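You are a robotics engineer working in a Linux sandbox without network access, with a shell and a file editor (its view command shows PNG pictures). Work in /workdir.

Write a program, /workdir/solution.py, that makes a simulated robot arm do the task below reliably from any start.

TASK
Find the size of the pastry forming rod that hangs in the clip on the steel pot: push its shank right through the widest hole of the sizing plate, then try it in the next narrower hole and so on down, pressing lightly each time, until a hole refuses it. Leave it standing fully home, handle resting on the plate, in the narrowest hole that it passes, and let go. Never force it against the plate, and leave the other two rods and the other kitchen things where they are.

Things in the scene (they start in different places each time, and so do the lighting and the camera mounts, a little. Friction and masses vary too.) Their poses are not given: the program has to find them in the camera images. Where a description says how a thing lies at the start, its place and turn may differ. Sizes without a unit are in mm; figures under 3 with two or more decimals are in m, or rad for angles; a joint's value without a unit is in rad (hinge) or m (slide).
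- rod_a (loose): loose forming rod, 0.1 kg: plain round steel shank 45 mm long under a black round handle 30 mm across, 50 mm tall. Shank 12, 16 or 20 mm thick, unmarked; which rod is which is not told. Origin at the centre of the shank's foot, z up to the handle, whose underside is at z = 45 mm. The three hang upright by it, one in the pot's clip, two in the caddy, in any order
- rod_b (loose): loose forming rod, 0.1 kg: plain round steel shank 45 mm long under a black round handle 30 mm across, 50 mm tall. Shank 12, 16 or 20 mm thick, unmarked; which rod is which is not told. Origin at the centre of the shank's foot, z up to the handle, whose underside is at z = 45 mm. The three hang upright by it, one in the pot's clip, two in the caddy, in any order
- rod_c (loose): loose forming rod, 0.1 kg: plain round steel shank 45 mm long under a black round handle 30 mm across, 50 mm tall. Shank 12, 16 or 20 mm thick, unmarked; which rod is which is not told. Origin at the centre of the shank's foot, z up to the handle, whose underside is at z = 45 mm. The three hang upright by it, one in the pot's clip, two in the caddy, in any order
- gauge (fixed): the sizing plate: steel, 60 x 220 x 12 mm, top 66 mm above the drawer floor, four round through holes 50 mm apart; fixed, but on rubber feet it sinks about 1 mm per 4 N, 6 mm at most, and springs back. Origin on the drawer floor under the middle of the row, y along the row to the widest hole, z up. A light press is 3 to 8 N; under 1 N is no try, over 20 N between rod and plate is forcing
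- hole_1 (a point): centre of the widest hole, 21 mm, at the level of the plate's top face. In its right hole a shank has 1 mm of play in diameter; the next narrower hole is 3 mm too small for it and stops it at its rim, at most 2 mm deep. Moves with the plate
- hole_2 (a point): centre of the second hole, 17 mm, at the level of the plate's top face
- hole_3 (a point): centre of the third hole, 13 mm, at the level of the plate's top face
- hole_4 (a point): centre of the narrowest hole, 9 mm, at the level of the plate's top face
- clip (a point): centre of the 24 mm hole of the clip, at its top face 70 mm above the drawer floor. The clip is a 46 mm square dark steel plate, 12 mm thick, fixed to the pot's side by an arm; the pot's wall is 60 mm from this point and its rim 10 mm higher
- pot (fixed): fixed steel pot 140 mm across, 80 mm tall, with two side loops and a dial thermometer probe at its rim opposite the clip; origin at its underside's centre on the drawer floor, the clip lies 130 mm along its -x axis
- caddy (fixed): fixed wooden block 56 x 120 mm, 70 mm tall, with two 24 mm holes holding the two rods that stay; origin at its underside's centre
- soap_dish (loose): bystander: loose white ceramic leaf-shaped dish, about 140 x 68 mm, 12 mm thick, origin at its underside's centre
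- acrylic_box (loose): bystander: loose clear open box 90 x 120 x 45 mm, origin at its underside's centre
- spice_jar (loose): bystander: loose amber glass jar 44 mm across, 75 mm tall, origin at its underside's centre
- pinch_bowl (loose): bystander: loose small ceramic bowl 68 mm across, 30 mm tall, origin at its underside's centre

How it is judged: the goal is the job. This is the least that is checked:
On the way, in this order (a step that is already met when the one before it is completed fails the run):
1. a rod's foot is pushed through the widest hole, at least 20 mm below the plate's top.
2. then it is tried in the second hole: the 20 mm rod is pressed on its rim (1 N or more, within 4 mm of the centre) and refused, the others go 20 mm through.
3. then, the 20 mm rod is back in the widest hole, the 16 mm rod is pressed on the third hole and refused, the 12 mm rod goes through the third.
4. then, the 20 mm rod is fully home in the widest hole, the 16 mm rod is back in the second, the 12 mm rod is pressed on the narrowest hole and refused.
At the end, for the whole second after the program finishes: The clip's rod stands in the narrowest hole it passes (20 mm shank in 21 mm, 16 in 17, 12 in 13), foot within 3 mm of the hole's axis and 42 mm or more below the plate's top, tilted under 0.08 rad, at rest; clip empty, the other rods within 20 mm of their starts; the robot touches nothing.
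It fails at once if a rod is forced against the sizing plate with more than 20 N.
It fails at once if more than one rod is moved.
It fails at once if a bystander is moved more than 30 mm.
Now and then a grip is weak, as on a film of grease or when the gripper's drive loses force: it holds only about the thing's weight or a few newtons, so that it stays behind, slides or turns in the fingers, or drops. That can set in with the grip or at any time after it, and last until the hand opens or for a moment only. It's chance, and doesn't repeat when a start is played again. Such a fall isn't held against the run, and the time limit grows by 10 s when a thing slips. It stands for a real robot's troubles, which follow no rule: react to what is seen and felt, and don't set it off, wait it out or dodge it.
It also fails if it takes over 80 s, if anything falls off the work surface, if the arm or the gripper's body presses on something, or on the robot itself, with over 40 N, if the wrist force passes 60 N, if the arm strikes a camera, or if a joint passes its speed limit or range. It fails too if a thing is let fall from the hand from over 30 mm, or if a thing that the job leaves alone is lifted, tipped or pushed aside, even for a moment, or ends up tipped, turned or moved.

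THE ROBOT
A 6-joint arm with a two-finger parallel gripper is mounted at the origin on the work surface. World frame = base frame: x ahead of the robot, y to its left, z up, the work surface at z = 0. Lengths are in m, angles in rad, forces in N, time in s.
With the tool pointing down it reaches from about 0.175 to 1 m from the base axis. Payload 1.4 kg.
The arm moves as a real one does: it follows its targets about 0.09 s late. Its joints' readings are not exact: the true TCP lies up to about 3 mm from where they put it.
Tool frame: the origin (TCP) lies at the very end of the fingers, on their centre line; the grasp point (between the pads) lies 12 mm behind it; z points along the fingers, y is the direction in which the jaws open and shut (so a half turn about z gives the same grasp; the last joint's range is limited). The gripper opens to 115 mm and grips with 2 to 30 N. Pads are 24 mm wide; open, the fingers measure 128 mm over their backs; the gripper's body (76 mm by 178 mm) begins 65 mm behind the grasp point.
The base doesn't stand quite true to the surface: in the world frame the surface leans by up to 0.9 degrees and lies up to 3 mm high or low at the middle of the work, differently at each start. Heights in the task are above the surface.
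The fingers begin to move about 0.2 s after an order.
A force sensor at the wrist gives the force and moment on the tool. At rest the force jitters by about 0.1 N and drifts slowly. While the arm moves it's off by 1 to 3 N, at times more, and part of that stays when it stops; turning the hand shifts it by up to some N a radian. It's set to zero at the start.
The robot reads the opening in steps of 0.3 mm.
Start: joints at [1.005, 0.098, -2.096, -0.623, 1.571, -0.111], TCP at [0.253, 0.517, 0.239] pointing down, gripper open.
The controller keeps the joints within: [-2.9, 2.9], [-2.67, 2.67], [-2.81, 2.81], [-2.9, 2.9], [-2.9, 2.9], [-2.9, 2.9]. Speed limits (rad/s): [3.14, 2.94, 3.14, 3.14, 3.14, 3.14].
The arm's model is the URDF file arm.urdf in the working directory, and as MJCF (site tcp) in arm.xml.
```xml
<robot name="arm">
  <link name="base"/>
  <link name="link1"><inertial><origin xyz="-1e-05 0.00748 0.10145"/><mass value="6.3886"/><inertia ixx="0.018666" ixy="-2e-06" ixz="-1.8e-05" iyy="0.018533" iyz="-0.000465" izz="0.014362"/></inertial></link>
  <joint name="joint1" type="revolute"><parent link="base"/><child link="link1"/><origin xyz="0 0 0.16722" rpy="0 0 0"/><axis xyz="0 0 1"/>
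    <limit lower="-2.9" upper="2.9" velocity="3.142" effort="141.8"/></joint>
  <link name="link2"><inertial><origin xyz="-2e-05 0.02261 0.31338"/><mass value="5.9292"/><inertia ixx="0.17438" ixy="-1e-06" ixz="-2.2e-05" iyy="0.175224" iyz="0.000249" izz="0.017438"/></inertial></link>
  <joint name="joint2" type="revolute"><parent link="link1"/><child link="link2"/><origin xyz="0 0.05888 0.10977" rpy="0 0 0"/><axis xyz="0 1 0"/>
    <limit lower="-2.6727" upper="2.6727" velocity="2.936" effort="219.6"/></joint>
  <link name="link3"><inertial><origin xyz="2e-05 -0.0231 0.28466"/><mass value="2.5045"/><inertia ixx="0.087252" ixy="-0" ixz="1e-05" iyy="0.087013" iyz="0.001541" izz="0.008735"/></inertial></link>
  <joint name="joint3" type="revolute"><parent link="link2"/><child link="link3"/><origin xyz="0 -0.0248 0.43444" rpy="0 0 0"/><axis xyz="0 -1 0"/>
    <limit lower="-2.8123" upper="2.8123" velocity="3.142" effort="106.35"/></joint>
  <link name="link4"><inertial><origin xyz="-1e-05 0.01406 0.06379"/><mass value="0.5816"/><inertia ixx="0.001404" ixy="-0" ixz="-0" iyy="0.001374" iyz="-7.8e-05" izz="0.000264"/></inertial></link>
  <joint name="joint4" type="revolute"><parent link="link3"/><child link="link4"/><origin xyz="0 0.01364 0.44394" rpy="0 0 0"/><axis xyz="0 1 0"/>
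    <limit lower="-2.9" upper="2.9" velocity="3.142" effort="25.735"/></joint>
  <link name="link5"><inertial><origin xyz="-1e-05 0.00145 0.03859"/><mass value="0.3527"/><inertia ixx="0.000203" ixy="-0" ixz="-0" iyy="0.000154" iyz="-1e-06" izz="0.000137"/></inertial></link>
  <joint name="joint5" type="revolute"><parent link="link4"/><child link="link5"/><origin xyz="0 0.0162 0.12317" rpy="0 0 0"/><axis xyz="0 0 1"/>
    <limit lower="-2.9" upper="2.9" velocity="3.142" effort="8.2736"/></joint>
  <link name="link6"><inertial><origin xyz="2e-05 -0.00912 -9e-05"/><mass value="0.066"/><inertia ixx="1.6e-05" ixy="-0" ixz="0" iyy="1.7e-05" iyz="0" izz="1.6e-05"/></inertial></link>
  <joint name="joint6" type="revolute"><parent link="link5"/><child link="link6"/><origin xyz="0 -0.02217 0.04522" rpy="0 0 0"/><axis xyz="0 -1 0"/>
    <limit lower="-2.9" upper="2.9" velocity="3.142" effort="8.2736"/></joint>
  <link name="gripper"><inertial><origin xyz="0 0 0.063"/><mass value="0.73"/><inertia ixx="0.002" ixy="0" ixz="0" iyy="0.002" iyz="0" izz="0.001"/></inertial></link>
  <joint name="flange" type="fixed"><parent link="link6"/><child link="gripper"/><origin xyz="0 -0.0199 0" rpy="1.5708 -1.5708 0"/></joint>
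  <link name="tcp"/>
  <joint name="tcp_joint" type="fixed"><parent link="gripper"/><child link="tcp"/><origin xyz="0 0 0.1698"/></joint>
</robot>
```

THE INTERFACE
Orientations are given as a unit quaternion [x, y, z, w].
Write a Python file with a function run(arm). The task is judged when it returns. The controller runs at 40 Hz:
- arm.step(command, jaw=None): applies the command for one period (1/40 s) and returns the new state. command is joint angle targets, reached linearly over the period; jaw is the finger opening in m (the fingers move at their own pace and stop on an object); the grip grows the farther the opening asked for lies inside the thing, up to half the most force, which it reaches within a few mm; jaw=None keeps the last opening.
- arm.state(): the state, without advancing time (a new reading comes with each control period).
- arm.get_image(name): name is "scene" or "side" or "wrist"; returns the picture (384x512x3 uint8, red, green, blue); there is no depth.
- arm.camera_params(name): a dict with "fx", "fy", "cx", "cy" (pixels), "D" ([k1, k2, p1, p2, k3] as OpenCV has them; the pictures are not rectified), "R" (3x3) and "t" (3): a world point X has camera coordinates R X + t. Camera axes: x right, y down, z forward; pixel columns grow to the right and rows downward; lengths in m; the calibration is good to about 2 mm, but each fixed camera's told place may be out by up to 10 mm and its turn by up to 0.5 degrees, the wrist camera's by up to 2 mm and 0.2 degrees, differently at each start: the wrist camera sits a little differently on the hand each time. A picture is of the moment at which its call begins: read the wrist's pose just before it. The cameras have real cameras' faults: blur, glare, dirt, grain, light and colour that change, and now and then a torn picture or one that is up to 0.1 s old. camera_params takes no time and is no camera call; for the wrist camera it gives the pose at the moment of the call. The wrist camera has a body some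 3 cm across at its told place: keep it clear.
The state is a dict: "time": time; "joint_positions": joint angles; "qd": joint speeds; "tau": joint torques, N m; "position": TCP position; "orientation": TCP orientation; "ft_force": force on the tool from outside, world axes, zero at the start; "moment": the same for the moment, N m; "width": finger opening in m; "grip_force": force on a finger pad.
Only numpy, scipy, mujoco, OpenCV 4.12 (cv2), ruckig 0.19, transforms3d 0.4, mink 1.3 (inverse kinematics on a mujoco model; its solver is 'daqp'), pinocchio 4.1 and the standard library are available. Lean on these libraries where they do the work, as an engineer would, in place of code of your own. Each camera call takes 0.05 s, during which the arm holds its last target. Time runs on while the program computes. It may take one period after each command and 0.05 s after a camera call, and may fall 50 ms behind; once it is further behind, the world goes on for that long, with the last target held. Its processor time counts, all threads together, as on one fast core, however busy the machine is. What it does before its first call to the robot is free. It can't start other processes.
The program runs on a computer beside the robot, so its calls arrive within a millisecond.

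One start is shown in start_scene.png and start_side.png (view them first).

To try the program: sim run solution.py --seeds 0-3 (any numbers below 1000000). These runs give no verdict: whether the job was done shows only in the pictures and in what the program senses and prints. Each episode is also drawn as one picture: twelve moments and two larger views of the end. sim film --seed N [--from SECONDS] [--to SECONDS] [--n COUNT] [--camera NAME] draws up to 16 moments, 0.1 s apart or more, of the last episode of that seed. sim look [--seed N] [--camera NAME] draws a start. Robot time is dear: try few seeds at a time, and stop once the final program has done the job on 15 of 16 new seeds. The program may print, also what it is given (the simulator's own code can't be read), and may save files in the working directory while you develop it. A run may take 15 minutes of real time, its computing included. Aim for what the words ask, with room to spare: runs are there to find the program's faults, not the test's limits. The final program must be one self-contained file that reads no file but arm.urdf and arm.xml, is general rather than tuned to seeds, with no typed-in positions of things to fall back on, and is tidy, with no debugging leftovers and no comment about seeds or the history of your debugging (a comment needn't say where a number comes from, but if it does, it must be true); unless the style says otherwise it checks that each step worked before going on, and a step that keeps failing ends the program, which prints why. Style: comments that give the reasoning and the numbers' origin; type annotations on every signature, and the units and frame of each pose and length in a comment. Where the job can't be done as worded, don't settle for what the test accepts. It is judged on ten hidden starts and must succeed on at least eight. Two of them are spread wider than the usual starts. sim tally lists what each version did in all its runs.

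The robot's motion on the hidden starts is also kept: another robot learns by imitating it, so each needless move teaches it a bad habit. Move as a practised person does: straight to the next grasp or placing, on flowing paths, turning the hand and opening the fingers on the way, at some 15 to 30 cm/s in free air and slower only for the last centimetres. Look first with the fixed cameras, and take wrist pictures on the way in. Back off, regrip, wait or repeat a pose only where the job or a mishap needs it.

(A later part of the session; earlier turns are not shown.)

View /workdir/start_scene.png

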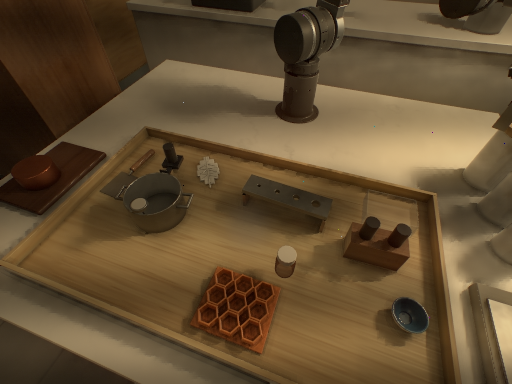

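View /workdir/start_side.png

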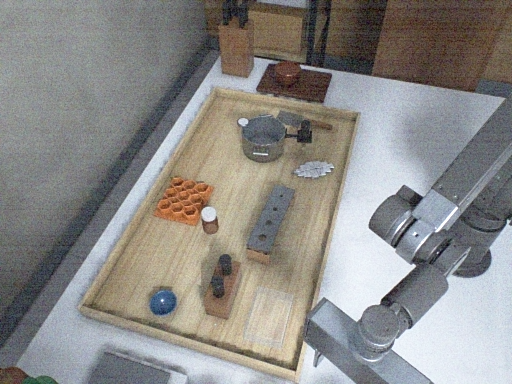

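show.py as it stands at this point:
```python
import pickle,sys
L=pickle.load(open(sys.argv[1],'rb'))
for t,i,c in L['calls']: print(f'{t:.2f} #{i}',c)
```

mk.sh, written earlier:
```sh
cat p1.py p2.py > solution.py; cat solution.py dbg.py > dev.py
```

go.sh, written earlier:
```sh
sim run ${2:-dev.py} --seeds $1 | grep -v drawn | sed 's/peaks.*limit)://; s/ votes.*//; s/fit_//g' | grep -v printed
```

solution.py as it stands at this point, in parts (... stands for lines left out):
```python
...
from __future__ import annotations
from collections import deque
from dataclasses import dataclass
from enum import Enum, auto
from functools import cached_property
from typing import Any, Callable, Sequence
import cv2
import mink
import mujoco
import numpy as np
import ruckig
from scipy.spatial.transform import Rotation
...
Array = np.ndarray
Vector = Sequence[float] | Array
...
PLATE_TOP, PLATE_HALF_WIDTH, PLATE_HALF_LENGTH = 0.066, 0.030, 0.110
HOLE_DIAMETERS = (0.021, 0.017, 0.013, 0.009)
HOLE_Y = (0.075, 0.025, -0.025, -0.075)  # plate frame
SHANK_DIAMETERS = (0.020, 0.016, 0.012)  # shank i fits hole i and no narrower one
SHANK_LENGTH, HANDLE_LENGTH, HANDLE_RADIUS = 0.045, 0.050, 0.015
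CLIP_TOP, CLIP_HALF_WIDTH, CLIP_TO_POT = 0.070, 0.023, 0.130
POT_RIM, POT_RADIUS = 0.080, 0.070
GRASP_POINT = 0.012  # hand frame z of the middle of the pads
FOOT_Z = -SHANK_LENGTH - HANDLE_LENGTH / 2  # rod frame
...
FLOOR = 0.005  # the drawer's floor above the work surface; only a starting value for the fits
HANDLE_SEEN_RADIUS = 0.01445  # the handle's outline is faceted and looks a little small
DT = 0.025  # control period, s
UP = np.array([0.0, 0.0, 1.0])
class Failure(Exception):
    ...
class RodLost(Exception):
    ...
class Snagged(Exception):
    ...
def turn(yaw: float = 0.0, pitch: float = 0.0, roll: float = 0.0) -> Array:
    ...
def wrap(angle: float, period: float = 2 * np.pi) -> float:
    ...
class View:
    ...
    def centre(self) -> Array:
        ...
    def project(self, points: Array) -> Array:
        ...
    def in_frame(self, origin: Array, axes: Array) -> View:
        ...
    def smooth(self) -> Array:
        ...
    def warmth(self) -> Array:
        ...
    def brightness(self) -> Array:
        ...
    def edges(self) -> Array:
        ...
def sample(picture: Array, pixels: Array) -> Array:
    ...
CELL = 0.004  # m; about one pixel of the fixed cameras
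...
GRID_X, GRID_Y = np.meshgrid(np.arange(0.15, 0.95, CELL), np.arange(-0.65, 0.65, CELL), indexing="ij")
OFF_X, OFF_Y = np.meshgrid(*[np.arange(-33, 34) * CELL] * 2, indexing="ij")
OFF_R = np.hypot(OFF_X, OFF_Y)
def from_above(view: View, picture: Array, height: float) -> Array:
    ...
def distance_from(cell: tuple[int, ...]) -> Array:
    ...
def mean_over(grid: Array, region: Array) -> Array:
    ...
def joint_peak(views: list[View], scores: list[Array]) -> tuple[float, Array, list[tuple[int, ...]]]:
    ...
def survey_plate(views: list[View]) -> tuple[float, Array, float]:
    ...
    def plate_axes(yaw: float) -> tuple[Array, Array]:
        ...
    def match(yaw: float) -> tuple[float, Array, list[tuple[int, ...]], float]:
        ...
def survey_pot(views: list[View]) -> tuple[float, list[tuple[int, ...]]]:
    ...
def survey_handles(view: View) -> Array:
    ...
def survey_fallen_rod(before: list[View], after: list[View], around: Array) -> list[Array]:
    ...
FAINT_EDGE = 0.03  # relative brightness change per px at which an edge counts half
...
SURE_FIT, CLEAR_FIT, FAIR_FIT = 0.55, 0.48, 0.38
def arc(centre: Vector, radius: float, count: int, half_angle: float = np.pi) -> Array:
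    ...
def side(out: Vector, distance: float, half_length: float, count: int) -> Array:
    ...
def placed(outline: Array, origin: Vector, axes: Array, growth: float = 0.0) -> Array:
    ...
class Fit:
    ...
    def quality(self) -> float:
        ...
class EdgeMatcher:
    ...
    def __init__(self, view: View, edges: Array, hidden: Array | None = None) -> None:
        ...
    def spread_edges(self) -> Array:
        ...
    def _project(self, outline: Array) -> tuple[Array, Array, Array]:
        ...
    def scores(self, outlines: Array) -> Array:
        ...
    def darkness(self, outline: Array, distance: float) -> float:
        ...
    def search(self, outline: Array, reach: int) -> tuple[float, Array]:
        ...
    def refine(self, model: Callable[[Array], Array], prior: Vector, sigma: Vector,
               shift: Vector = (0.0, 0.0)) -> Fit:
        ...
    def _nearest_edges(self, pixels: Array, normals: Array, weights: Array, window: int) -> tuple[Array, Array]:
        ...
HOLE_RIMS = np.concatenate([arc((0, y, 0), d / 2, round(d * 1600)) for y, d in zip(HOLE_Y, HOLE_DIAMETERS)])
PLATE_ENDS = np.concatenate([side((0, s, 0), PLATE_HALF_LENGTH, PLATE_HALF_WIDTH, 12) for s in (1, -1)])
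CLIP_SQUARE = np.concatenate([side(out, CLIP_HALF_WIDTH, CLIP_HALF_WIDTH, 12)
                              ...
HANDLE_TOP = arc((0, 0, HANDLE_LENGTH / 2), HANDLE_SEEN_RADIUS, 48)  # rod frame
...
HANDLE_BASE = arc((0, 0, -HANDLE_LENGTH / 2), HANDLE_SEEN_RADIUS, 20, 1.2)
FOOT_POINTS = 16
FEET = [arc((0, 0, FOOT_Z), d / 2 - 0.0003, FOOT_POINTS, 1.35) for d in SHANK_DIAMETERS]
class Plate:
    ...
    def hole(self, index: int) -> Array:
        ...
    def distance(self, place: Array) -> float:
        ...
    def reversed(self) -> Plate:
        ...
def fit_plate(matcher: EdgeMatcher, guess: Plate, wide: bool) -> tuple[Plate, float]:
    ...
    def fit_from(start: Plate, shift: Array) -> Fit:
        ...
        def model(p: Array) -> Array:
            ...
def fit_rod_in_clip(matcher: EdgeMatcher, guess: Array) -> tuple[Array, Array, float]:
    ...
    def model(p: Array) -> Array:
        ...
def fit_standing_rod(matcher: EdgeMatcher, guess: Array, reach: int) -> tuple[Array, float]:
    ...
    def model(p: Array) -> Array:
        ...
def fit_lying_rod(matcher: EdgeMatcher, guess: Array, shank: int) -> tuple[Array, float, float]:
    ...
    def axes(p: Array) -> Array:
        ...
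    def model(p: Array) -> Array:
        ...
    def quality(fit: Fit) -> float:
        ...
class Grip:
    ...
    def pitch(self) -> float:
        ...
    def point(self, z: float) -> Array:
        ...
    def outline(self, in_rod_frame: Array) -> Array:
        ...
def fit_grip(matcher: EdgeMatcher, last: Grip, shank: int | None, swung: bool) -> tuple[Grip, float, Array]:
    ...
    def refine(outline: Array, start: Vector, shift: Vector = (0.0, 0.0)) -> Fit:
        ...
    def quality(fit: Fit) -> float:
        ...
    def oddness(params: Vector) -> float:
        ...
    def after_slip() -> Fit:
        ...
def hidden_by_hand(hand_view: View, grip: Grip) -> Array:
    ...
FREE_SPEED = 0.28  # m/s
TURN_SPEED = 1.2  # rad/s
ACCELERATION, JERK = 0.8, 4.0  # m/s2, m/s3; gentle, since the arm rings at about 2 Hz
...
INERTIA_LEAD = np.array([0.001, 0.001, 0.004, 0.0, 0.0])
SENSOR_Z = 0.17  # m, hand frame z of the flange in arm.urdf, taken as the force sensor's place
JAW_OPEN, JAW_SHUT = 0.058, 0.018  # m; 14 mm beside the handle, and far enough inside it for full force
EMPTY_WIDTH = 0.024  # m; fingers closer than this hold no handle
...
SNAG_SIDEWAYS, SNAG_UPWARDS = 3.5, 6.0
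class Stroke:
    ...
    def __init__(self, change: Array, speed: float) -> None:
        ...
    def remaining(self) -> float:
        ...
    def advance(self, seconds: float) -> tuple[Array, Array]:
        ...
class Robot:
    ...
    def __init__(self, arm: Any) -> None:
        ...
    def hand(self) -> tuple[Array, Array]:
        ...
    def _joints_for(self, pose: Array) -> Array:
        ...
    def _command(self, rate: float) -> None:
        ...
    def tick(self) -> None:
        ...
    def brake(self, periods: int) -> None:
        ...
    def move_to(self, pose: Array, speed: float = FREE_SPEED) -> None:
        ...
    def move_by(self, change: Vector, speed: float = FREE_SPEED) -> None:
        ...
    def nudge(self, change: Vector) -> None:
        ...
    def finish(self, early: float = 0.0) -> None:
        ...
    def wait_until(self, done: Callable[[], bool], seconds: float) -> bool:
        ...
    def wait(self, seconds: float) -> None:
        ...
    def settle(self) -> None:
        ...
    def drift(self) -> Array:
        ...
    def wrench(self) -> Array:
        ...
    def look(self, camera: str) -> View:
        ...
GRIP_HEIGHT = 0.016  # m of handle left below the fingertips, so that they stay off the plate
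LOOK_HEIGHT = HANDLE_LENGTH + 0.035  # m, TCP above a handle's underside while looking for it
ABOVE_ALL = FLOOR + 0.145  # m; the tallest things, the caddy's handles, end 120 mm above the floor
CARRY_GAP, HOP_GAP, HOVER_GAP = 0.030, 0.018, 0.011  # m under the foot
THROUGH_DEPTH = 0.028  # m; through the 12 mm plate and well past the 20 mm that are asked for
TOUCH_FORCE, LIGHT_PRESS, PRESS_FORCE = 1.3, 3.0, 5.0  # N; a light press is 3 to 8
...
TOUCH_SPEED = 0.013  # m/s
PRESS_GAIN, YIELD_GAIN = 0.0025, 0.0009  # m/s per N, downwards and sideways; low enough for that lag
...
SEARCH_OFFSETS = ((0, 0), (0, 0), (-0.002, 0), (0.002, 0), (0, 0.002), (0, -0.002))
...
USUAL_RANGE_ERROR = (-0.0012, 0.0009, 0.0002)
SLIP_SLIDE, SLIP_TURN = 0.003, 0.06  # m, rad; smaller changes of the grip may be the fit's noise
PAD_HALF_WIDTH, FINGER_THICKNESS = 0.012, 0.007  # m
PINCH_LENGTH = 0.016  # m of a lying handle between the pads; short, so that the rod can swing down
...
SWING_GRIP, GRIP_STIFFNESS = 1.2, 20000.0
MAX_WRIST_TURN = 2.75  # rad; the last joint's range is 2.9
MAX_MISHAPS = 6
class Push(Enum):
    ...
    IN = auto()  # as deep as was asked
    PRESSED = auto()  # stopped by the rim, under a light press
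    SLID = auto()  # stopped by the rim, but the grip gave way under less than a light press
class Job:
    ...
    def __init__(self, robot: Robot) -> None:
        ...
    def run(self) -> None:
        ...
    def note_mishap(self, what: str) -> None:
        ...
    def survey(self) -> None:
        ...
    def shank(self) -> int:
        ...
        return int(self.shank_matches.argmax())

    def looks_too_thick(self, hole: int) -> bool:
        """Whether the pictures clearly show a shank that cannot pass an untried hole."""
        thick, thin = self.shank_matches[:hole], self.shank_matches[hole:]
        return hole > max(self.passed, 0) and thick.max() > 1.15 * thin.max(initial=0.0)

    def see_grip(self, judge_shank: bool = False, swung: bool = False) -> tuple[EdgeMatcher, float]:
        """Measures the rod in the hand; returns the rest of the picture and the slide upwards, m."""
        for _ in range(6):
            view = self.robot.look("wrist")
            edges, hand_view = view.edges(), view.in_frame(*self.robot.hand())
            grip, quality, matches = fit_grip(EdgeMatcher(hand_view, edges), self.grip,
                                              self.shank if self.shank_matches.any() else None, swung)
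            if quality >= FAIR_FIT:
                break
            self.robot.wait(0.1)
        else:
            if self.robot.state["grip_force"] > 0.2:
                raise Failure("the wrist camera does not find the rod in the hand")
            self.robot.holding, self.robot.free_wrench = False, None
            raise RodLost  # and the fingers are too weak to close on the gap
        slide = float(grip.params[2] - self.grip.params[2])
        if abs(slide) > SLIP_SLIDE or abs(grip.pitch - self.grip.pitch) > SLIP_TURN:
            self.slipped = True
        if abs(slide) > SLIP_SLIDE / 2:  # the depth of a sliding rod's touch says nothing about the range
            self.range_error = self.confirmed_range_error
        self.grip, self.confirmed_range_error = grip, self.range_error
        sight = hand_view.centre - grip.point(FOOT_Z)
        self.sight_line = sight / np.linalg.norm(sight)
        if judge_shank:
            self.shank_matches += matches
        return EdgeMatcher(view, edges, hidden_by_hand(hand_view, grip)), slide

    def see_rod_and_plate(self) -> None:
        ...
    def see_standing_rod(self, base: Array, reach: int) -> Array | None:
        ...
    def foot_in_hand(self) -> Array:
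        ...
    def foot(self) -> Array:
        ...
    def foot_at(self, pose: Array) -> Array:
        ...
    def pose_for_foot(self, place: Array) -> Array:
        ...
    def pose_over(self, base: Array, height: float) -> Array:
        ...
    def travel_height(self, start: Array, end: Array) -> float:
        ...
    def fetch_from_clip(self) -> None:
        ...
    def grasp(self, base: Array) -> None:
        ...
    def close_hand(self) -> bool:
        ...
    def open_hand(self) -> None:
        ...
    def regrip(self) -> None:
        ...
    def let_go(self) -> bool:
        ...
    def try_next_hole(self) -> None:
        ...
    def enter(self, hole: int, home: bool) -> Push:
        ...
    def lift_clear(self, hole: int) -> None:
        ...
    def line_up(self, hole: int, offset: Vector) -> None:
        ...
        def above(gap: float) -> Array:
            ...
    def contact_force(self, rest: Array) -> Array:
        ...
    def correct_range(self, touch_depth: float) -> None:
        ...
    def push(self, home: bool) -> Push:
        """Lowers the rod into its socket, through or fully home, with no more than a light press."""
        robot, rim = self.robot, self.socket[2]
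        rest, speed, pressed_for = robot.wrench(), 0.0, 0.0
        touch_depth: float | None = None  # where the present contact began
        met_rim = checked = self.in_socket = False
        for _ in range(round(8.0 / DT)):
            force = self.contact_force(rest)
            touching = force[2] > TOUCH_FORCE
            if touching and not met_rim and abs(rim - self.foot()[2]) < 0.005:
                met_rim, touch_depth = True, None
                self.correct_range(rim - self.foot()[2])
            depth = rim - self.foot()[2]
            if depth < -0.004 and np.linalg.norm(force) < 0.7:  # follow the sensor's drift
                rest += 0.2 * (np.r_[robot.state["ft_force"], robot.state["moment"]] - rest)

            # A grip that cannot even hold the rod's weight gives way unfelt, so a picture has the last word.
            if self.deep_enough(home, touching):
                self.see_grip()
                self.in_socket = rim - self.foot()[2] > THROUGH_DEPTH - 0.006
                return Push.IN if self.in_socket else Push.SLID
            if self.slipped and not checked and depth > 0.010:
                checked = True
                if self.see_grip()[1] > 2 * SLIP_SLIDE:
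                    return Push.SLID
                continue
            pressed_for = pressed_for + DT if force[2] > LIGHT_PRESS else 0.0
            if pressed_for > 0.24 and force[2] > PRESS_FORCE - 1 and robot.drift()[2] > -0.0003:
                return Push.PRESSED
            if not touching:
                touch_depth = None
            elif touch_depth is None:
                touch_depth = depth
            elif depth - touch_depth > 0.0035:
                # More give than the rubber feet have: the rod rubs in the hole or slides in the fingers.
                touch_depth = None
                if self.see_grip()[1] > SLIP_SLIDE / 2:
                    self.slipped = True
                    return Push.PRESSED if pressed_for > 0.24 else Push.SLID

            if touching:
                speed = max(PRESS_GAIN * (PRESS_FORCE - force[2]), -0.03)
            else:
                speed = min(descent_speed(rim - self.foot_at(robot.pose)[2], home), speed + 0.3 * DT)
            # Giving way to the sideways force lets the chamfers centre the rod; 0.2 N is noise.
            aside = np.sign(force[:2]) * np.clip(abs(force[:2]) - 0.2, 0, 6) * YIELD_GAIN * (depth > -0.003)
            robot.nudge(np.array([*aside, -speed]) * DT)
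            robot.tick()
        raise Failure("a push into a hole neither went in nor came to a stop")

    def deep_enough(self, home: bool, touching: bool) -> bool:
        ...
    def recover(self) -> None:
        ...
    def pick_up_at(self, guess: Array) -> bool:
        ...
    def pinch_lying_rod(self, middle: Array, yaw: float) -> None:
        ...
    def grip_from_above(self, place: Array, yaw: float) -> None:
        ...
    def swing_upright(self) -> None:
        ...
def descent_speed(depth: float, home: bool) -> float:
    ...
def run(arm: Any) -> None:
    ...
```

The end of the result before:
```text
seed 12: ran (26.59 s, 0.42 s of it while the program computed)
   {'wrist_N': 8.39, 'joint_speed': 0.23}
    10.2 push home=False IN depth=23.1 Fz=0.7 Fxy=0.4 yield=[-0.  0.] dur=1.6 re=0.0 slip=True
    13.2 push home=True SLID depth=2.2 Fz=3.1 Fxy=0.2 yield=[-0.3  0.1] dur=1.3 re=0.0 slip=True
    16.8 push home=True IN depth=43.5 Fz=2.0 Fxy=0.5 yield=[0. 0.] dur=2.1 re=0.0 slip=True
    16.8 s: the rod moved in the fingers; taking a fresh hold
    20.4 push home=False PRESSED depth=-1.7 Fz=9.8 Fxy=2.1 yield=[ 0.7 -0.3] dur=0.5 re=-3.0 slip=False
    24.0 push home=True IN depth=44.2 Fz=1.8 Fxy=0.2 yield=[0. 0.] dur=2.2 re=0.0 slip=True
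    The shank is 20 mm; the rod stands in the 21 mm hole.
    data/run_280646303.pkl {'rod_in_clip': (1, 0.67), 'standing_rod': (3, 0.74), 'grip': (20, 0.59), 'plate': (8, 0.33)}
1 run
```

```bash
cd /workdir && python3 show.py data/run_280646303.pkl | cut -c1-170
```

```text
0.00 #1 survey_plate 1.10 [591.   -9.8] -0.26
3.85 #2 fit_rod_in_clip [ 493.2 -295.6   76.2] d=[-6.1 -8.8  1.2] q=0.67
4.80 #3 fit_standing_rod [ 493.4 -295.1   77.1] d=[0.3 0.5 0.9] q=0.74
5.97 #4 fit_grip [ 1.1 -0.7 10.1 -8.4 -0.6] foot [  1.7  -0.8 -59.9] q=0.71 [82. 54. 23.]
7.78 #5 fit_grip [  1.   -0.8   9.8 -13.7  -2. ] foot [  1.9  -0.9 -60.1] q=0.71 [75. 10. 14.]
7.78 #5 fit_plate [ 586.3  -17.    73.7 -254.8   -3.5   -4.8] q=0.82
7.78 #5 fit_plate [ 586.3  -17.    73.7 -254.8   -3.5   -4.8] q=0.82
7.78 #5 fit_plate [ 585.3  -15.8   70.  2883.     2.9    6.7] q=0.33
8.50 #6 fit_grip [  1.1  -0.8  10.  -12.   -3.2] foot [  1.9  -1.1 -59.9] q=0.67 [81. 61.  4.]
8.50 #6 fit_plate [ 586.3  -17.    73.9 -254.9   -4.3   -7.4] q=0.82
10.15 #7 fit_grip [  4.7  -0.7  14.1 -38.8   0.2] foot [  7.4  -0.7 -55.9] q=0.60 [11. 18. 30.]
10.15 #7 push home=False IN depth=23.1 Fz=0.7 Fxy=0.4 yield=[-0.  0.] dur=1.6 re=0.0 slip=True votes=[2.4 1.3 0.4]
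10.78 #8 fit_grip [ 1.  -0.9 10.  -8.5 -3.1] foot [  1.5  -1.1 -60. ] q=0.59 [84. 53.  6.]
10.85 #9 fit_grip [ 1.1 -0.8 10.1 -9.1 -4.6] foot [  1.7  -1.2 -59.9] q=0.66 [85. 60.  5.]
11.90 #10 fit_grip [  1.   -0.9   9.9 -14.8  -7.3] foot [  2.   -1.4 -60. ] q=0.68 [27. 13.  6.]
11.90 #10 fit_plate [ 586.3  -16.8   74.1 -252.4   -5.1  -12.1] q=0.81
13.22 #11 fit_grip [  0.8  -0.9  13.3 -20.5  -8. ] foot [  2.2  -1.4 -56.7] q=0.66 [50. 24. 41.]
13.22 #11 push home=True SLID depth=2.2 Fz=3.1 Fxy=0.2 yield=[-0.3  0.1] dur=1.3 re=0.0 slip=True votes=[2.6 1.4 0.5]
13.65 #12 fit_grip [ 1.9 -0.9  7.6 25.4 -1.2] foot [  0.1  -1.  -62.4] q=0.69 [49. 14.  3.]
13.72 #13 fit_grip [ 1.8 -1.   4.6 29.6 -1.1] foot [ -0.3  -1.  -65.4] q=0.68 [60. 16. 11.]
14.60 #14 fit_grip [ 2.2 -0.9  4.5 16.2 -1.6] foot [  1.1  -1.  -65.4] q=0.70 [83.  2. 10.]
14.60 #14 fit_plate [ 586.4  -17.    73.8 -254.6   -6.8  -11.9] q=0.78
15.97 #15 fit_grip [ 1.8 -1.   4.1 28.5 -2.9] foot [ -0.2  -1.2 -65.9] q=0.67 [14. 46. 42.]
16.82 #16 fit_grip [ 2.1 -0.8  3.8 26.4 -0.8] foot [  0.3  -0.9 -66.2] q=0.65 [ 7.  3. 29.]
16.82 #16 push home=True IN depth=43.5 Fz=2.0 Fxy=0.5 yield=[0. 0.] dur=2.1 re=0.0 slip=True votes=[3.5 1.4 0.6]
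17.57 #17 fit_standing_rod [605.9  56.1  74.1] d=[0.7 0.5 1.2] q=0.81
18.70 #18 fit_grip [-0.1 -0.9  9.5  0.5 -4.9] foot [ -0.1  -1.2 -60.5] q=0.61 [79.  1.  9.]
19.77 #19 fit_grip [ 0.3 -0.9 10.1  5.8 -5.6] foot [ -0.2  -1.3 -59.9] q=0.66 [60.  5.  4.]
19.77 #19 fit_plate [ 586.2  -16.7   74.1 -251.9   -7.3  -14.5] q=0.79
20.35 #19 push home=False PRESSED depth=-1.7 Fz=9.8 Fxy=2.1 yield=[ 0.7 -0.3] dur=0.5 re=-3.0 slip=False votes=[4.1 1.5 0.6]
20.62 #20 fit_grip [ 0.2 -0.9  3.5 -6.  -2.1] foot [  0.6  -1.  -66.5] q=0.67 [34. 43.  4.]
20.79 #21 fit_grip [ 0.4 -0.9  4.1  4.  -2.4] foot [  0.1  -1.  -65.9] q=0.68 [19. 27.  3.]
21.74 #22 fit_grip [ 0.4 -0.9  3.8 -4.4 -2.5] foot [  0.7  -1.  -66.2] q=0.69 [85.  2.  3.]
21.74 #22 fit_plate [ 586.3  -16.9   73.8 -253.4   -8.   -14.4] q=0.78
23.12 #23 fit_grip [ 0.3 -0.9  4.   9.7 -4.4] foot [ -0.4  -1.2 -66. ] q=0.67 [19. 38. 60.]
24.02 #24 fit_grip [ 0.2 -0.8  3.7 -3.4 -3.8] foot [  0.5  -1.1 -66.3] q=0.62 [11. 19. 30.]
24.02 #24 push home=True IN depth=44.2 Fz=1.8 Fxy=0.2 yield=[0. 0.] dur=2.2 re=0.0 slip=True votes=[4.9 1.5 0.6]
25.24 #25 fit_standing_rod [605.   55.9  73.4] d=[-0.1  0.3  0.7] q=0.83
```

```bash
cd /workdir && cat v6.py | head -40; python3 - <<'E'
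import pickle,cv2,numpy as np
L=pickle.load(open('data/run_280646303.pkl','rb'))
ims=[L['shots'][i][3] for i in (6,7,8)]
cv2.imwrite('t.png',np.hstack(ims)[...,::-1])
E
```

View /workdir/t.png

```text
# replay every recorded in-hand picture of the undisturbed runs from the preceding estimate
import pickle,glob
from solution import *
def arr(c): return np.array(c.split('[')[1].split(']')[0].split(),float)/1e3
Q=[];D=[]
for f in sorted(glob.glob('data/run_7[1-7]*'))+sorted(glob.glob('data/short/*')):
    L=pickle.load(open(f,'rb'))
    for t,i,c in L['calls']:
        if not c.startswith('fit_grip'): continue
        n,s,cam,im=L['shots'][i];v=View(im,cam);hv=v.in_frame(s['position'],Rotation.from_quat(s['orientation']).as_matrix()*(1,-1,-1));g0=arr(c)
        for dz in (0,.009,-.009):
            if dz and i%4: continue
            g,q,m=fit_grip(EdgeMatcher(hv,v.edges()),Grip(g0+(0,0,dz,0,0)),None,False);Q.append(q);D.append((dz,np.linalg.norm(g.params[:3]-g0[:3]),abs(g.pitch-g0[3])))
D=np.array(D);print(len(Q),np.percentile(Q,[0,1,5,50]))
for dz in (0,.009,-.009): d=D[D[:,0]==dz];print(dz,len(d),np.percentile(d[:,1]*1e3,[50,95,100]),d[:,2].max())
```

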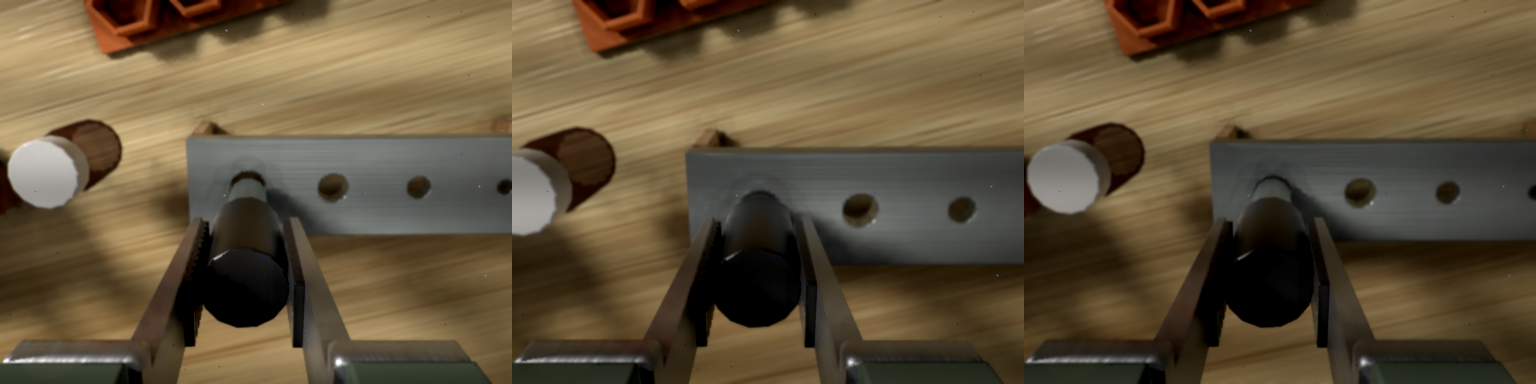

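```bash
cd /workdir && cat > v7.py <<'E'
import pickle,glob
import solution
from solution import *
np.set_printoptions(precision=1,suppress=True,linewidth=200)
def arr(c): return np.array(c.split('[')[1].split(']')[0].split(),float)/1e3
A=[];B=[]
handle = np.concatenate([HANDLE_TOP, HANDLE_BASE])
for f in sorted(glob.glob('data/run_7[1-7]*'))+glob.glob('data/run_1[345]???????.pkl')+['data/run_280646303.pkl']:
    L=pickle.load(open(f,'rb'));C=L['calls'];prev=None;hist=[]
    for k,(t,i,c) in enumerate(C):
        if c.startswith('fit_grip'): hist.append((i,arr(c)))
        if c.startswith('push') and ' IN ' in c and len(hist)>1:
            j=[h for h in hist if h[0]<i]; 
            n,s,cam,im=L['shots'][i];v=View(im,cam);hv=v.in_frame(s['position'],Rotation.from_quat(s['orientation']).as_matrix()*(1,-1,-1))
            g0=hist[-1][1] if hist[-1][0]!=i else hist[-2][1]
            if hist[-1][0]!=i: continue
            m=EdgeMatcher(hv,v.edges())
            g,q,_=fit_grip(m,Grip(g0),None,False)
            h=m.refine(lambda p: Grip(p).outline(handle),g0,(0.003,0.002,0.003,0.02,0.004),m.search(Grip(g0).outline(handle),9)[1])
            h2=m.refine(lambda p: Grip(p).outline(handle),g0,(0.003,0.002,0.003,0.02,0.004))
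            print(f[-12:],c[5:15],'logged',(hist[-1][1]-g0)[[0,2,3]]*1e3,'handle',(h.params-g0)[[0,2,3]]*1e3,round(h.quality,2),'noshift',(h2.params-g0)[[0,2,3]]*1e3,round(h2.quality,2))
E
python3 v7.py
```

```text
53309125.pkl home=False logged [ 0.  -0.1 -0.8] handle [0.5 1.1 8.9] 0.69 noshift [0.5 1.1 8.9] 0.69
53309125.pkl home=True  logged [ 0.   0.2 -0.8] handle [0.5 1.4 9.9] 0.68 noshift [0.5 1.4 9.8] 0.68
68698189.pkl home=False logged [-0.2 -0.3 -1.3] handle [ 0.5  0.9 -3.5] 0.55 noshift [ 0.5  0.9 -3.4] 0.55
68698189.pkl home=False logged [-0.1 -0.2 -1.6] handle [ 0.5  0.8 -5.4] 0.6 noshift [ 0.5  0.8 -5.4] 0.6
68698189.pkl home=False logged [0.2 0.4 1.3] handle [ 0.7  1.2 -3.6] 0.62 noshift [ 0.7  1.3 -2.7] 0.61
68698189.pkl home=True  logged [0.1 0.2 0.4] handle [ 0.7  1.2 -3.3] 0.61 noshift [ 0.7  1.1 -3.6] 0.61
70203768.pkl home=False logged [0.  0.  0.4] handle [ 0.6  1.4 10. ] 0.63 noshift [0.6 1.4 9.9] 0.63
70203768.pkl home=False logged [0.2 0.3 1.7] handle [ 0.8  1.7 10.2] 0.63 noshift [ 0.8  1.7 10.3] 0.63
70203768.pkl home=False logged [ 0.1  0.2 -0.2] handle [0.7 1.6 8. ] 0.66 noshift [0.7 1.6 8.1] 0.66
70203768.pkl home=True  logged [ 0.1  0.2 -0.6] handle [0.8 1.6 7.7] 0.64 noshift [0.8 1.6 7.7] 0.64
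76063622.pkl home=False logged [ 0.1  0.1 -0.4] handle [ 0.3  1.1 15.3] 0.65 noshift [ 0.3  1.  15.1] 0.66
76063622.pkl home=False logged [0.  0.1 0.3] handle [ 0.4  1.2 14.5] 0.66 noshift [ 0.4  1.2 14.5] 0.66
76063622.pkl home=True  logged [ 0.3  0.1 -6.5] handle [ 0.1  0.6 16.5] 0.66 noshift [ 0.1  0.6 16.6] 0.66
66367312.pkl home=False logged [ 0.   0.1 -0.2] handle [0.2 0.5 1.7] 0.78 noshift [0.2 0.5 1.7] 0.78
66367312.pkl home=True  logged [ 0.   0.  -0.6] handle [0.2 0.3 0.4] 0.75 noshift [0.2 0.3 0.4] 0.75
74494426.pkl home=False logged [0.1 0.2 0.5] handle [0.1 0.4 7.6] 0.63 noshift [0.1 0.4 7.6] 0.63
74494426.pkl home=False logged [ 0.   0.1 -0.1] handle [0.1 0.3 5.8] 0.71 noshift [0.1 0.4 5.8] 0.71
74494426.pkl home=True  logged [ 0.1  0.  -2.8] handle [-0.2 -0.  10.7] 0.67 noshift [-0.2  0.  10.7] 0.67
76679050.pkl home=False logged [0.2 0.3 2.1] handle [0.4 0.6 1.2] 0.65 noshift [0.4 0.6 1.2] 0.65
76679050.pkl home=False logged [ 0.   0.1 -0.3] handle [ 0.2  0.3 -2.9] 0.66 noshift [ 0.2  0.3 -2.9] 0.66
76679050.pkl home=True  logged [0.1 0.2 1.4] handle [ 0.3  0.4 -1.5] 0.67 noshift [ 0.3  0.4 -1.6] 0.67
84752027.pkl home=False logged [ 0.   0.  -1.7] handle [0.1 0.4 3.8] 0.8 noshift [0.1 0.4 3.8] 0.8
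84752027.pkl home=False logged [0.1 0.1 0.2] handle [0.2 0.5 5.6] 0.81 noshift [0.2 0.5 5.6] 0.81
84752027.pkl home=False logged [0.1 0.3 1. ] handle [0.3 0.7 5.6] 0.79 noshift [0.3 0.7 5.6] 0.79
84752027.pkl home=True  logged [ 0.   0.  -1.5] handle [0.2 0.4 3.3] 0.8 noshift [0.2 0.4 3.3] 0.8
17996237.pkl home=False logged [0.  0.1 0.7] handle [0.1 0.4 5.3] 0.72 noshift [0.1 0.4 5.3] 0.72
17996237.pkl home=True  logged [0.2 0.3 1.2] handle [0.3 0.6 5.4] 0.71 noshift [0.3 0.6 5.4] 0.71
22956594.pkl home=False logged [ 0.1  0.1 -0.1] handle [0.1 0.4 6. ] 0.63 noshift [0.1 0.4 6. ] 0.63
22956594.pkl home=True  logged [ 0.2  0.4 -0.7] handle [0.3 0.7 5. ] 0.64 noshift [0.3 0.7 5. ] 0.64
33974996.pkl home=False logged [0.1 0.3 4.6] handle [0.2 0.4 0. ] 0.6 noshift [0.2 0.4 0. ] 0.6
33974996.pkl home=False logged [-0.3 -0.3 -2.7] handle [-0.1 -0.1 -5.9] 0.6 noshift [-0.1 -0.1 -5.9] 0.6
33974996.pkl home=True  logged [ 0.2  0.3 -1.8] handle [ 0.5  0.6 -5.3] 0.61 noshift [ 0.5  0.6 -5.3] 0.61
41952127.pkl home=False logged [0.  0.1 0.4] handle [0.2 0.5 5.1] 0.66 noshift [0.2 0.5 5.1] 0.66
41952127.pkl home=False logged [0.  0.  0.5] handle [0.2 0.4 4.5] 0.66 noshift [0.2 0.4 4.5] 0.66
41952127.pkl home=True  logged [0.3 0.6 1.7] handle [0.4 0.9 5.7] 0.67 noshift [0.4 0.9 5.7] 0.67
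41767696.pkl home=False logged [-0.  0. -1.] handle [0.  0.2 5.2] 0.71 noshift [0.  0.2 5.2] 0.71
41767696.pkl home=True  logged [ 0.2  0.2 -2.5] handle [0.2 0.4 5. ] 0.7 noshift [0.2 0.4 5. ] 0.7
42842326.pkl home=False logged [0.3 0.5 4.3] handle [ 0.1  0.2 -0.5] 0.63 noshift [ 0.1  0.2 -0.5] 0.63
42842326.pkl home=True  logged [-0.1 -0.2 -6.4] handle [-0.  -0.1 -0.1] 0.68 noshift [-0.  -0.1 -0.1] 0.68
49193537.pkl home=False logged [0.2 0.3 1.7] handle [0.1 0.3 6.4] 0.7 noshift [0.1 0.3 6.4] 0.7
49193537.pkl home=False logged [-0.1 -0.1  0.2] handle [-0.1  0.   3.9] 0.65 noshift [-0.1  0.   3.9] 0.65
49193537.pkl home=True  logged [ 0.1  0.2 -0.1] handle [0.1 0.2 2. ] 0.66 noshift [0.1 0.2 2. ] 0.66
52804696.pkl home=False logged [ 0.   0.  -0.3] handle [-0.1  0.   3.7] 0.76 noshift [-0.1  0.   3.7] 0.76
52804696.pkl home=False logged [ 0.1  0.1 -0.5] handle [0.1 0.2 2.9] 0.77 noshift [0.1 0.2 2.9] 0.77
52804696.pkl home=False logged [0.2 0.2 0.2] handle [0.1 0.2 1.4] 0.79 noshift [0.1 0.2 1.4] 0.79
52804696.pkl home=True  logged [ 0.   0.  -1.2] handle [0.  0.1 1. ] 0.76 noshift [0.  0.1 0.9] 0.76
50813794.pkl home=False logged [ 0.1  0.  -0.4] handle [ 0.  -0.1  2.4] 0.69 noshift [-0.  -0.1  2.5] 0.69
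50813794.pkl home=False logged [ 0.3  0.1 -7.2] handle [ 0.2  0.1 -4.6] 0.64 noshift [ 0.2  0.1 -4.6] 0.64
50813794.pkl home=False logged [ 0.   0.  -1.4] handle [0.  0.1 0.3] 0.7 noshift [0.  0.1 0.3] 0.7
50813794.pkl home=True  logged [-0.2 -0.2  4.5] handle [ 0.  -0.1  0.2] 0.61 noshift [ 0.  -0.1  0.2] 0.61
39225758.pkl home=False logged [ 0.3  0.1 -7.4] handle [ 0.2  0.1 -5.9] 0.56 noshift [ 0.2  0.1 -5.9] 0.56
39225758.pkl home=True  logged [ 0.3  0.2 -2.3] handle [ 0.3  0.2 -1. ] 0.58 noshift [ 0.3  0.2 -1. ] 0.58
49067005.pkl home=False logged [0.  0.1 7.6] handle [-0.1 -0.1  3.3] 0.68 noshift [-0.1 -0.1  3.3] 0.68
49067005.pkl home=False logged [  0.8   0.5 -12.4] handle [ 0.3  0.2 -2.8] 0.65 noshift [ 0.3  0.1 -3.8] 0.64
49067005.pkl home=False logged [-0.1  0.   6.2] handle [-0.1 -0.1  3.5] 0.72 noshift [-0.1 -0.1  3.5] 0.72
49067005.pkl home=True  logged [0.  0.  6.6] handle [ 0.  -0.1  2.9] 0.72 noshift [ 0.  -0.1  2.9] 0.72
44468382.pkl home=False logged [ 0.  -0.1  0.2] handle [ 0.1 -0.  -1.3] 0.65 noshift [ 0.1 -0.  -1.3] 0.65
44468382.pkl home=False logged [ 0.2  0.2 -6.6] handle [ 0.2  0.1 -4.3] 0.65 noshift [ 0.2  0.1 -4.3] 0.65
44468382.pkl home=True  logged [ 0.2  0.2 -2.5] handle [ 0.1  0.1 -1.6] 0.7 noshift [ 0.1  0.1 -1.6] 0.7
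80646303.pkl home=False logged [  3.6   4.1 -26.8] handle [2.1 2.7 0.9] 0.56 noshift [  1.5   1.8 -10.3] 0.49
80646303.pkl home=True  logged [ 0.3 -0.3 -2.1] handle [ 0.3 -0.2 -0.7] 0.65 noshift [ 0.3 -0.2 -0.7] 0.65
80646303.pkl home=True  logged [ -0.1  -0.3 -13.1] handle [  0.   -0.2 -11.1] 0.61 noshift [  0.   -0.1 -10.4] 0.62
```

```bash
cd /workdir && python3 - <<'E'
def rep(f,pairs):
    s=open(f).read()
    for a,b in pairs:
        assert s.count(a)==1,a
        s=s.replace(a,b)
    open(f,'w').write(s)
rep('p2.py',[
("""    def see_grip(self, judge_shank: bool = False, swung: bool = False) -> tuple[EdgeMatcher, float]:
        \"\"\"Measures the rod in the hand; returns the rest of the picture and the slide upwards, m.\"\"\"
""","""    def see_grip(self, judge_shank: bool = False, swung: bool = False,
                 in_hole: bool = False) -> tuple[EdgeMatcher, float]:
        \"\"\"Measures the rod in the hand; returns the rest of the picture and the slide upwards, m.

        In a hole the foot is hidden and the rim can pass for the handle's edge, so only a long slide counts.
        \"\"\"
"""),
("""        slide = float(grip.params[2] - self.grip.params[2])
""","""        if in_hole and abs(grip.params[2] - self.grip.params[2]) < 2 * SLIP_SLIDE:
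            grip = self.grip
        slide = float(grip.params[2] - self.grip.params[2])
"""),
("""                self.see_grip()
                self.in_socket""","""                self.see_grip(in_hole=True)
                self.in_socket"""),
("if self.see_grip()[1] > 2 * SLIP_SLIDE:","if self.see_grip(in_hole=True)[1] > 0:"),
])
E
sh mk.sh; python3 -m pyflakes solution.py; sh go.sh 200-203 solution.py
```

```text
seed 200: ran (26.07 s, 0.49 s of it while the program computed)
   {'wrist_N': 5.76, 'joint_speed': 0.23}
    The shank is 12 mm; the rod stands in the 13 mm hole.
seed 201: ran (19.3 s, 0.53 s of it while the program computed)
   {'wrist_N': 5.64, 'joint_speed': 0.21}
    The shank is 20 mm; the rod stands in the 21 mm hole.
seed 202: ran (25.45 s, 0.45 s of it while the program computed)
   {'wrist_N': 6.24, 'joint_speed': 0.21}
    12.1 s: the rod moved in the fingers; taking a fresh hold
    The shank is 16 mm; the rod stands in the 17 mm hole.
seed 203: ran (18.85 s, 0.5 s of it while the program computed)
   {'wrist_N': 5.02, 'joint_speed': 0.23}
    The shank is 20 mm; the rod stands in the 21 mm hole.
4 run
```

```bash
cd /workdir && sim film --seed 202 --from 4 --to 26 --n 16 --camera wrist; sim tally | tail -3; ls -t *.png | head
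```

```text
picture: /workdir/pics/part_3_202.png
version 27, dev.py: 4 runs, on seeds 100-103; peak wrist force 7 N, highest fall 0 mm, largest shift of a thing to be left alone 0 mm
version 28, devf.py: 1 runs, on seeds 12; peak wrist force 8 N, highest fall 0 mm, largest shift of a thing to be left alone 0 mm
version 29, solution.py as it stands: 4 runs, on seeds 200-203; peak wrist force 6 N, highest fall 0 mm, largest shift of a thing to be left alone 0 mm
t.png
start_scene.png
start_side.png
```

View /workdir/pics/part_3_202.png

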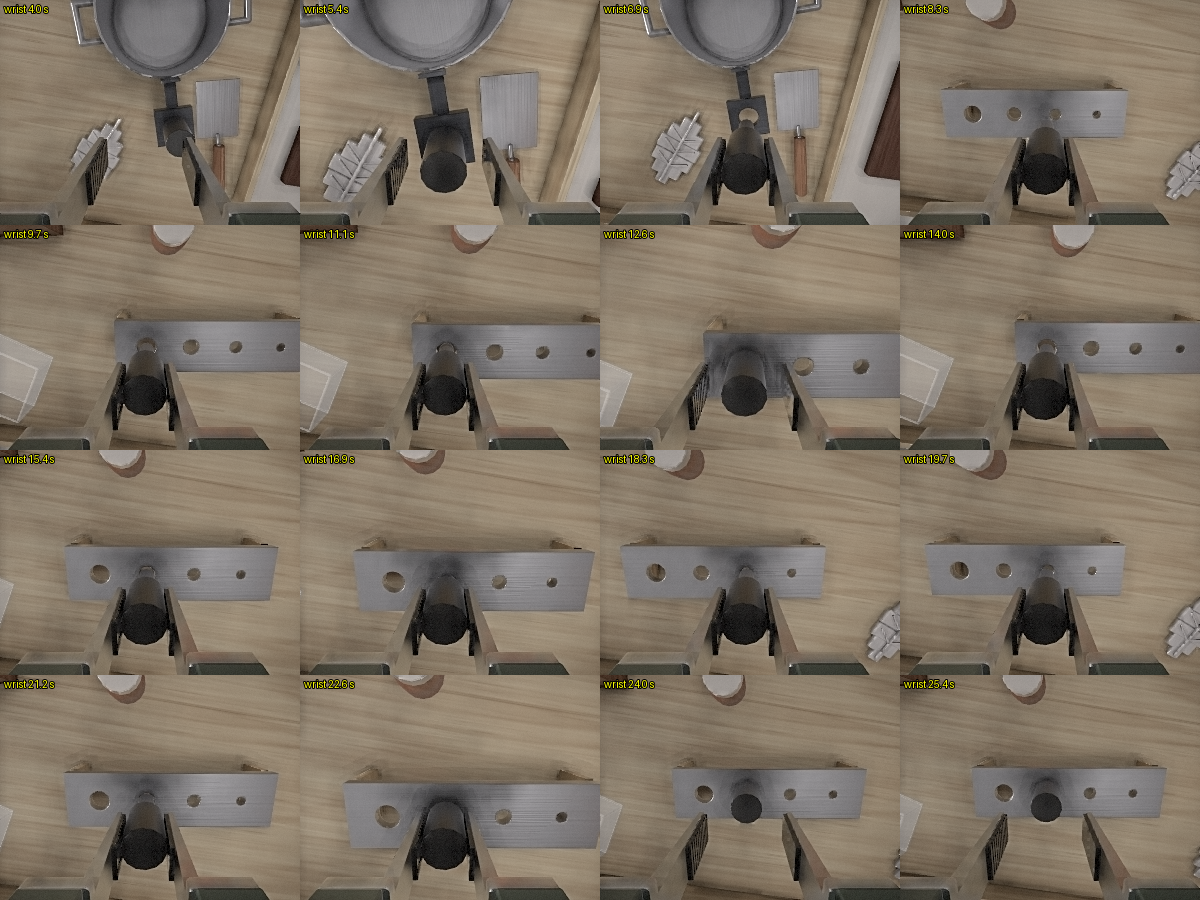

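```bash
cd /workdir && sh go.sh 202; python3 show.py $(ls -t data/*.pkl | head -1) | cut -c1-150
```

```text
seed 202: ran (23.08 s, 0.38 s of it while the program computed)
   {'wrist_N': 6.54, 'joint_speed': 0.21}
    11.0 push home=False IN depth=26.3 Fz=0.8 Fxy=0.1 yield=[0. 0.] dur=1.6 re=0.0 slip=False
    14.2 push home=False IN depth=26.8 Fz=0.4 Fxy=0.1 yield=[0. 0.] dur=1.6 re=0.0 slip=False
    16.8 push home=False PRESSED depth=2.0 Fz=6.7 Fxy=1.1 yield=[0.1 0. ] dur=1.0 re=-0.9 slip=False
    20.5 push home=True IN depth=45.6 Fz=3.3 Fxy=1.0 yield=[-0.  0.] dur=2.3 re=-0.9 slip=False
    The shank is 16 mm; the rod stands in the 17 mm hole.
    data/run_559850055.pkl {'rod_in_clip': (1, 0.7), 'standing_rod': (2, 0.86), 'grip': (12, 0.68), 'plate': (7, 0.31)}
1 run
0.00 #1 survey_plate 1.09 [540.1  55.6] 0.16
4.08 #2 fit_rod_in_clip [ 554.7 -317.    70.8] d=[-14.3 -19.6  -4.2] q=0.70
5.41 #3 fit_standing_rod [ 555.4 -316.5   71.5] d=[0.7 0.5 0.6] q=0.87
6.58 #4 fit_grip [-0.6  0.   8.5 16.3 -1.1] foot [ -1.7  -0.1 -61.5] q=0.76 [14. 86. 48.]
8.63 #5 fit_grip [-0.7  0.   8.2  9.6 -1.2] foot [ -1.4  -0.  -61.8] q=0.76 [10. 75.  3.]
8.63 #5 fit_plate [534.1  50.2  69.  154.9   1.5  -1.2] q=0.80
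8.63 #5 fit_plate [534.1  50.2  69.  154.9   1.5  -1.2] q=0.80
8.63 #5 fit_plate [ 532.8   50.6   66.3 3296.1   -1.5    2.2] q=0.31
9.36 #6 fit_grip [-0.8 -0.   8.1  9.8 -0.9] foot [ -1.4  -0.1 -61.9] q=0.74 [16. 84. 59.]
9.36 #6 fit_plate [534.1  50.4  69.  154.    3.9  -1.9] q=0.77
10.98 #7 fit_grip [-0.5  0.1  8.3  3.1 -0.8] foot [ -0.7   0.  -61.7] q=0.68 [11. 20. 19.]
10.98 #7 push home=False IN depth=26.3 Fz=0.8 Fxy=0.1 yield=[0. 0.] dur=1.6 re=0.0 slip=False votes=[0.4 2.5 1.1]
11.56 #8 fit_grip [-0.8 -0.   8.   9.5 -1.3] foot [ -1.5  -0.1 -62. ] q=0.78 [ 0. 84. 58.]
12.58 #9 fit_grip [-0.7 -0.   8.3 10.7 -1.3] foot [ -1.4  -0.1 -61.7] q=0.71 [19. 73. 63.]
12.58 #9 fit_plate [533.8  50.6  68.7 155.1   4.2  -5.4] q=0.72
14.23 #10 fit_grip [-0.5  0.1  8.2  4.5 -0.4] foot [ -0.9   0.  -61.8] q=0.76 [13.  4. 23.]
14.23 #10 push home=False IN depth=26.8 Fz=0.4 Fxy=0.1 yield=[0. 0.] dur=1.6 re=0.0 slip=False votes=[0.6 3.2 1.7]
14.83 #11 fit_grip [-0.7 -0.   8.2 10.7 -1.1] foot [ -1.5  -0.1 -61.8] q=0.73 [32. 79. 64.]
15.76 #12 fit_grip [-0.7 -0.   8.1  9.1 -0.5] foot [ -1.4  -0.  -61.9] q=0.71 [38. 86. 71.]
15.76 #12 fit_plate [533.4  50.6  68.4 154.3   5.3  -4.3] q=0.79
16.76 #12 push home=False PRESSED depth=2.0 Fz=6.7 Fxy=1.1 yield=[0.1 0. ] dur=1.0 re=-0.9 slip=False votes=[0.  3.2 1.7]
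17.11 #13 fit_grip [-0.7  0.   8.2  9.7 -0.9] foot [ -1.3  -0.  -61.8] q=0.71 [25. 82. 56.]
18.16 #14 fit_grip [-0.7  0.   8.3 10.7 -0.7] foot [ -1.4  -0.  -61.7] q=0.70 [15. 77. 68.]
18.16 #14 fit_plate [533.8  50.6  68.7 155.5   4.9  -5.8] q=0.74
20.48 #15 fit_grip [-0.7  0.   8.2  9.3 -0.3] foot [ -1.4   0.  -61.8] q=0.74 [ 0. 27. 16.]
20.48 #15 push home=True IN depth=45.6 Fz=3.3 Fxy=1.0 yield=[-0.  0.] dur=2.3 re=-0.9 slip=False votes=[0.  3.2 1.7]
21.73 #16 fit_standing_rod [530.8  75.   68.1] d=[ 0.9 -0.3 -0.4] q=0.86
```

```bash
cd /workdir && python3 - <<'E'
import pickle,glob,os,numpy as np
np.set_printoptions(precision=1,suppress=True,linewidth=200)
def arr(c): return np.array(c.split('[')[1].split(']')[0].split(),float)
for f in sorted(glob.glob('data/run_*.pkl')+glob.glob('data/short/*'),key=os.path.getmtime):
    try:L=pickle.load(open(f,'rb'))
    except: continue
    G=[]
    for t,i,c in L['calls']:
        if c.startswith('push'): break
        if c.startswith('fit_grip'): G.append(arr(c))
    if G: G=np.array(G)[:3];print(f[-14:],'z',G[:,2],'pitch',G[:,3])
E
sim film --seed 202 --help | head -5; ls pics | tail
```

```text
7153309125.pkl z [9.6 9.2 9.1] pitch [-1.1 -8.6 -9.4]
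7168698189.pkl z [7.3 7.9 7.6] pitch [13.2 14.9 13.6]
7170203768.pkl z [8.5 8.4 8.4] pitch [10.   6.8  7.2]
7176063622.pkl z [8.4 8.8 8.9] pitch [13.4  5.5  5.1]
7366367312.pkl z [8.6 8.6 8.7] pitch [23.3 22.8 22.6]
7374494426.pkl z [8.8 8.8 9. ] pitch [19.   9.7 10.2]
7376679050.pkl z [6.4 6.3 6.6] pitch [ 3.5 -3.3 -1.2]
7384752027.pkl z [8.9 8.4 8.4] pitch [17.9 15.3 13.6]
7417996237.pkl z [8.5 8.5 8.6] pitch [7.6 4.2 4.9]
7422956594.pkl z [8.2 8.6 8.7] pitch [17.4 14.8 14.7]
7433974996.pkl z [5.4 5.5 5.8] pitch [9.  3.2 7.8]
7441952127.pkl z [6.9 6.8 6.9] pitch [19.7 14.9 15.3]
7644080779.pkl z [ 9.9 10.1] pitch [-11.2 -14.4]
7644432902.pkl z [9.2 9. ] pitch [3.6 1.1]
7644803517.pkl z [7.3 7.9] pitch [12.9 13.5]
7645404012.pkl z [11.2 10.9] pitch [12.2  6.3]
7664558760.pkl z [ 9.8 10.4] pitch [0.5 2.9]
7664679008.pkl z [8.3 8.5] pitch [10.4  7.7]
7665362959.pkl z [9.3 9. ] pitch [15.1 10. ]
7665459331.pkl z [9.2 8.6] pitch [20.2 11.6]
7685845327.pkl z [9.  8.4] pitch [25.  21.7]
7686338485.pkl z [8.9 9. ] pitch [22.1 25.1]
7686737587.pkl z [8.5 8.1] pitch [ 5.1 -0.6]
7687027675.pkl z [9.1 8.9] pitch [6.7 1.8]
7741767696.pkl z [9.8 9.1 9.1] pitch [15.7  9.1  8.1]
7742842326.pkl z [10.  10.1 10.6] pitch [-10.2 -12.9  -8.6]
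7749193537.pkl z [7.2 7.8 8.1] pitch [11.7 13.3 15. ]
7752804696.pkl z [9.3 9.1 9.1] pitch [4.4 1.  0.7]
7870253501.pkl z [8.1] pitch [10.4]
7871122729.pkl z [9.8] pitch [19.6]
7872489332.pkl z [  8.5 -22.4] pitch [ 12.2 -23.6]
7872778680.pkl z [10.] pitch [1.8]
8031365129.pkl z [8.1] pitch [9.8]
8035721805.pkl z [9.6] pitch [-0.8]
8110566172.pkl z [8.8] pitch [13.7]
8115999419.pkl z [9.7] pitch [0.2]
8221358127.pkl z [9.5] pitch [0.2]
8243849564.pkl z [8.8] pitch [13.7]
8321821582.pkl z [9.8] pitch [0.5]
8322859048.pkl z [8.6] pitch [12.5]
8430501690.pkl z [9.5] pitch [0.1]
8431010553.pkl z [9.1] pitch [13.5]
8778630254.pkl z [ 8.5 -5.8 -5.4] pitch [ 12.2 110.3 114.9]
8789455623.pkl z [ 8.7 -7.1 -6.7] pitch [ 6.5 72.8 77.3]
8947210500.pkl z [ 9.8 -5.5 -4.8] pitch [   0.6 -279.7 -271.9]
9048224885.pkl z [ 6.9 -4.   9.9] pitch [-24.1 -58.1   0.7]
9122227358.pkl z [8.7 8.7 8.7] pitch [9.1 5.3 6.1]
9185841769.pkl z [8.4 8.6 8.7] pitch [19.3 15.4 15.2]
9269544813.pkl z [6.2 6.7 6.4] pitch [ 3.3 -0.  -2.1]
9426277777.pkl z [8.5 8.4 8.5] pitch [25.3 25.6 25.5]
9731514295.pkl z [8.1 8.3 8.5] pitch [18.8 14.8 15.6]
9790329957.pkl z [6.9 8.5 9.1] pitch [ 4.2 12.1 13. ]
9847360785.pkl z [8.3 8.3 8.6] pitch [26.1 25.3 26.2]
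9913229505.pkl z [8.7 8.8 8.7] pitch [9.1 5.1 5.9]
n_12055929.pkl z [10.1 10.1 10.1] pitch [-10.1 -13.6 -13.3]
_139225758.pkl z [8.1 8.2 8.3] pitch [20.4 19.6 19.7]
_144468382.pkl z [9.1 8.7 9. ] pitch [-1.5 -6.3 -5.1]
_149067005.pkl z [10.8 10.4 10.6] pitch [12.   6.6  4.5]
_150813794.pkl z [8.6 8.4 8.4] pitch [13.7 11.7 10.7]
_280646303.pkl z [10.1  9.8 10. ] pitch [ -8.4 -13.7 -12. ]
_559850055.pkl z [8.5 8.2 8.1] pitch [16.3  9.6  9.8]
usage: sim film [-h] [--seed SEED] [--from START] [--to STOP] [--n N]
                [--camera CAMERA]

options:
  -h, --help       show this help message and exit
look_4.png
look_5.png
look_6.png
look_7.png
look_8.png
look_9.png
part_0_8.png
part_1_5.png
part_2_6.png
part_3_202.png
```

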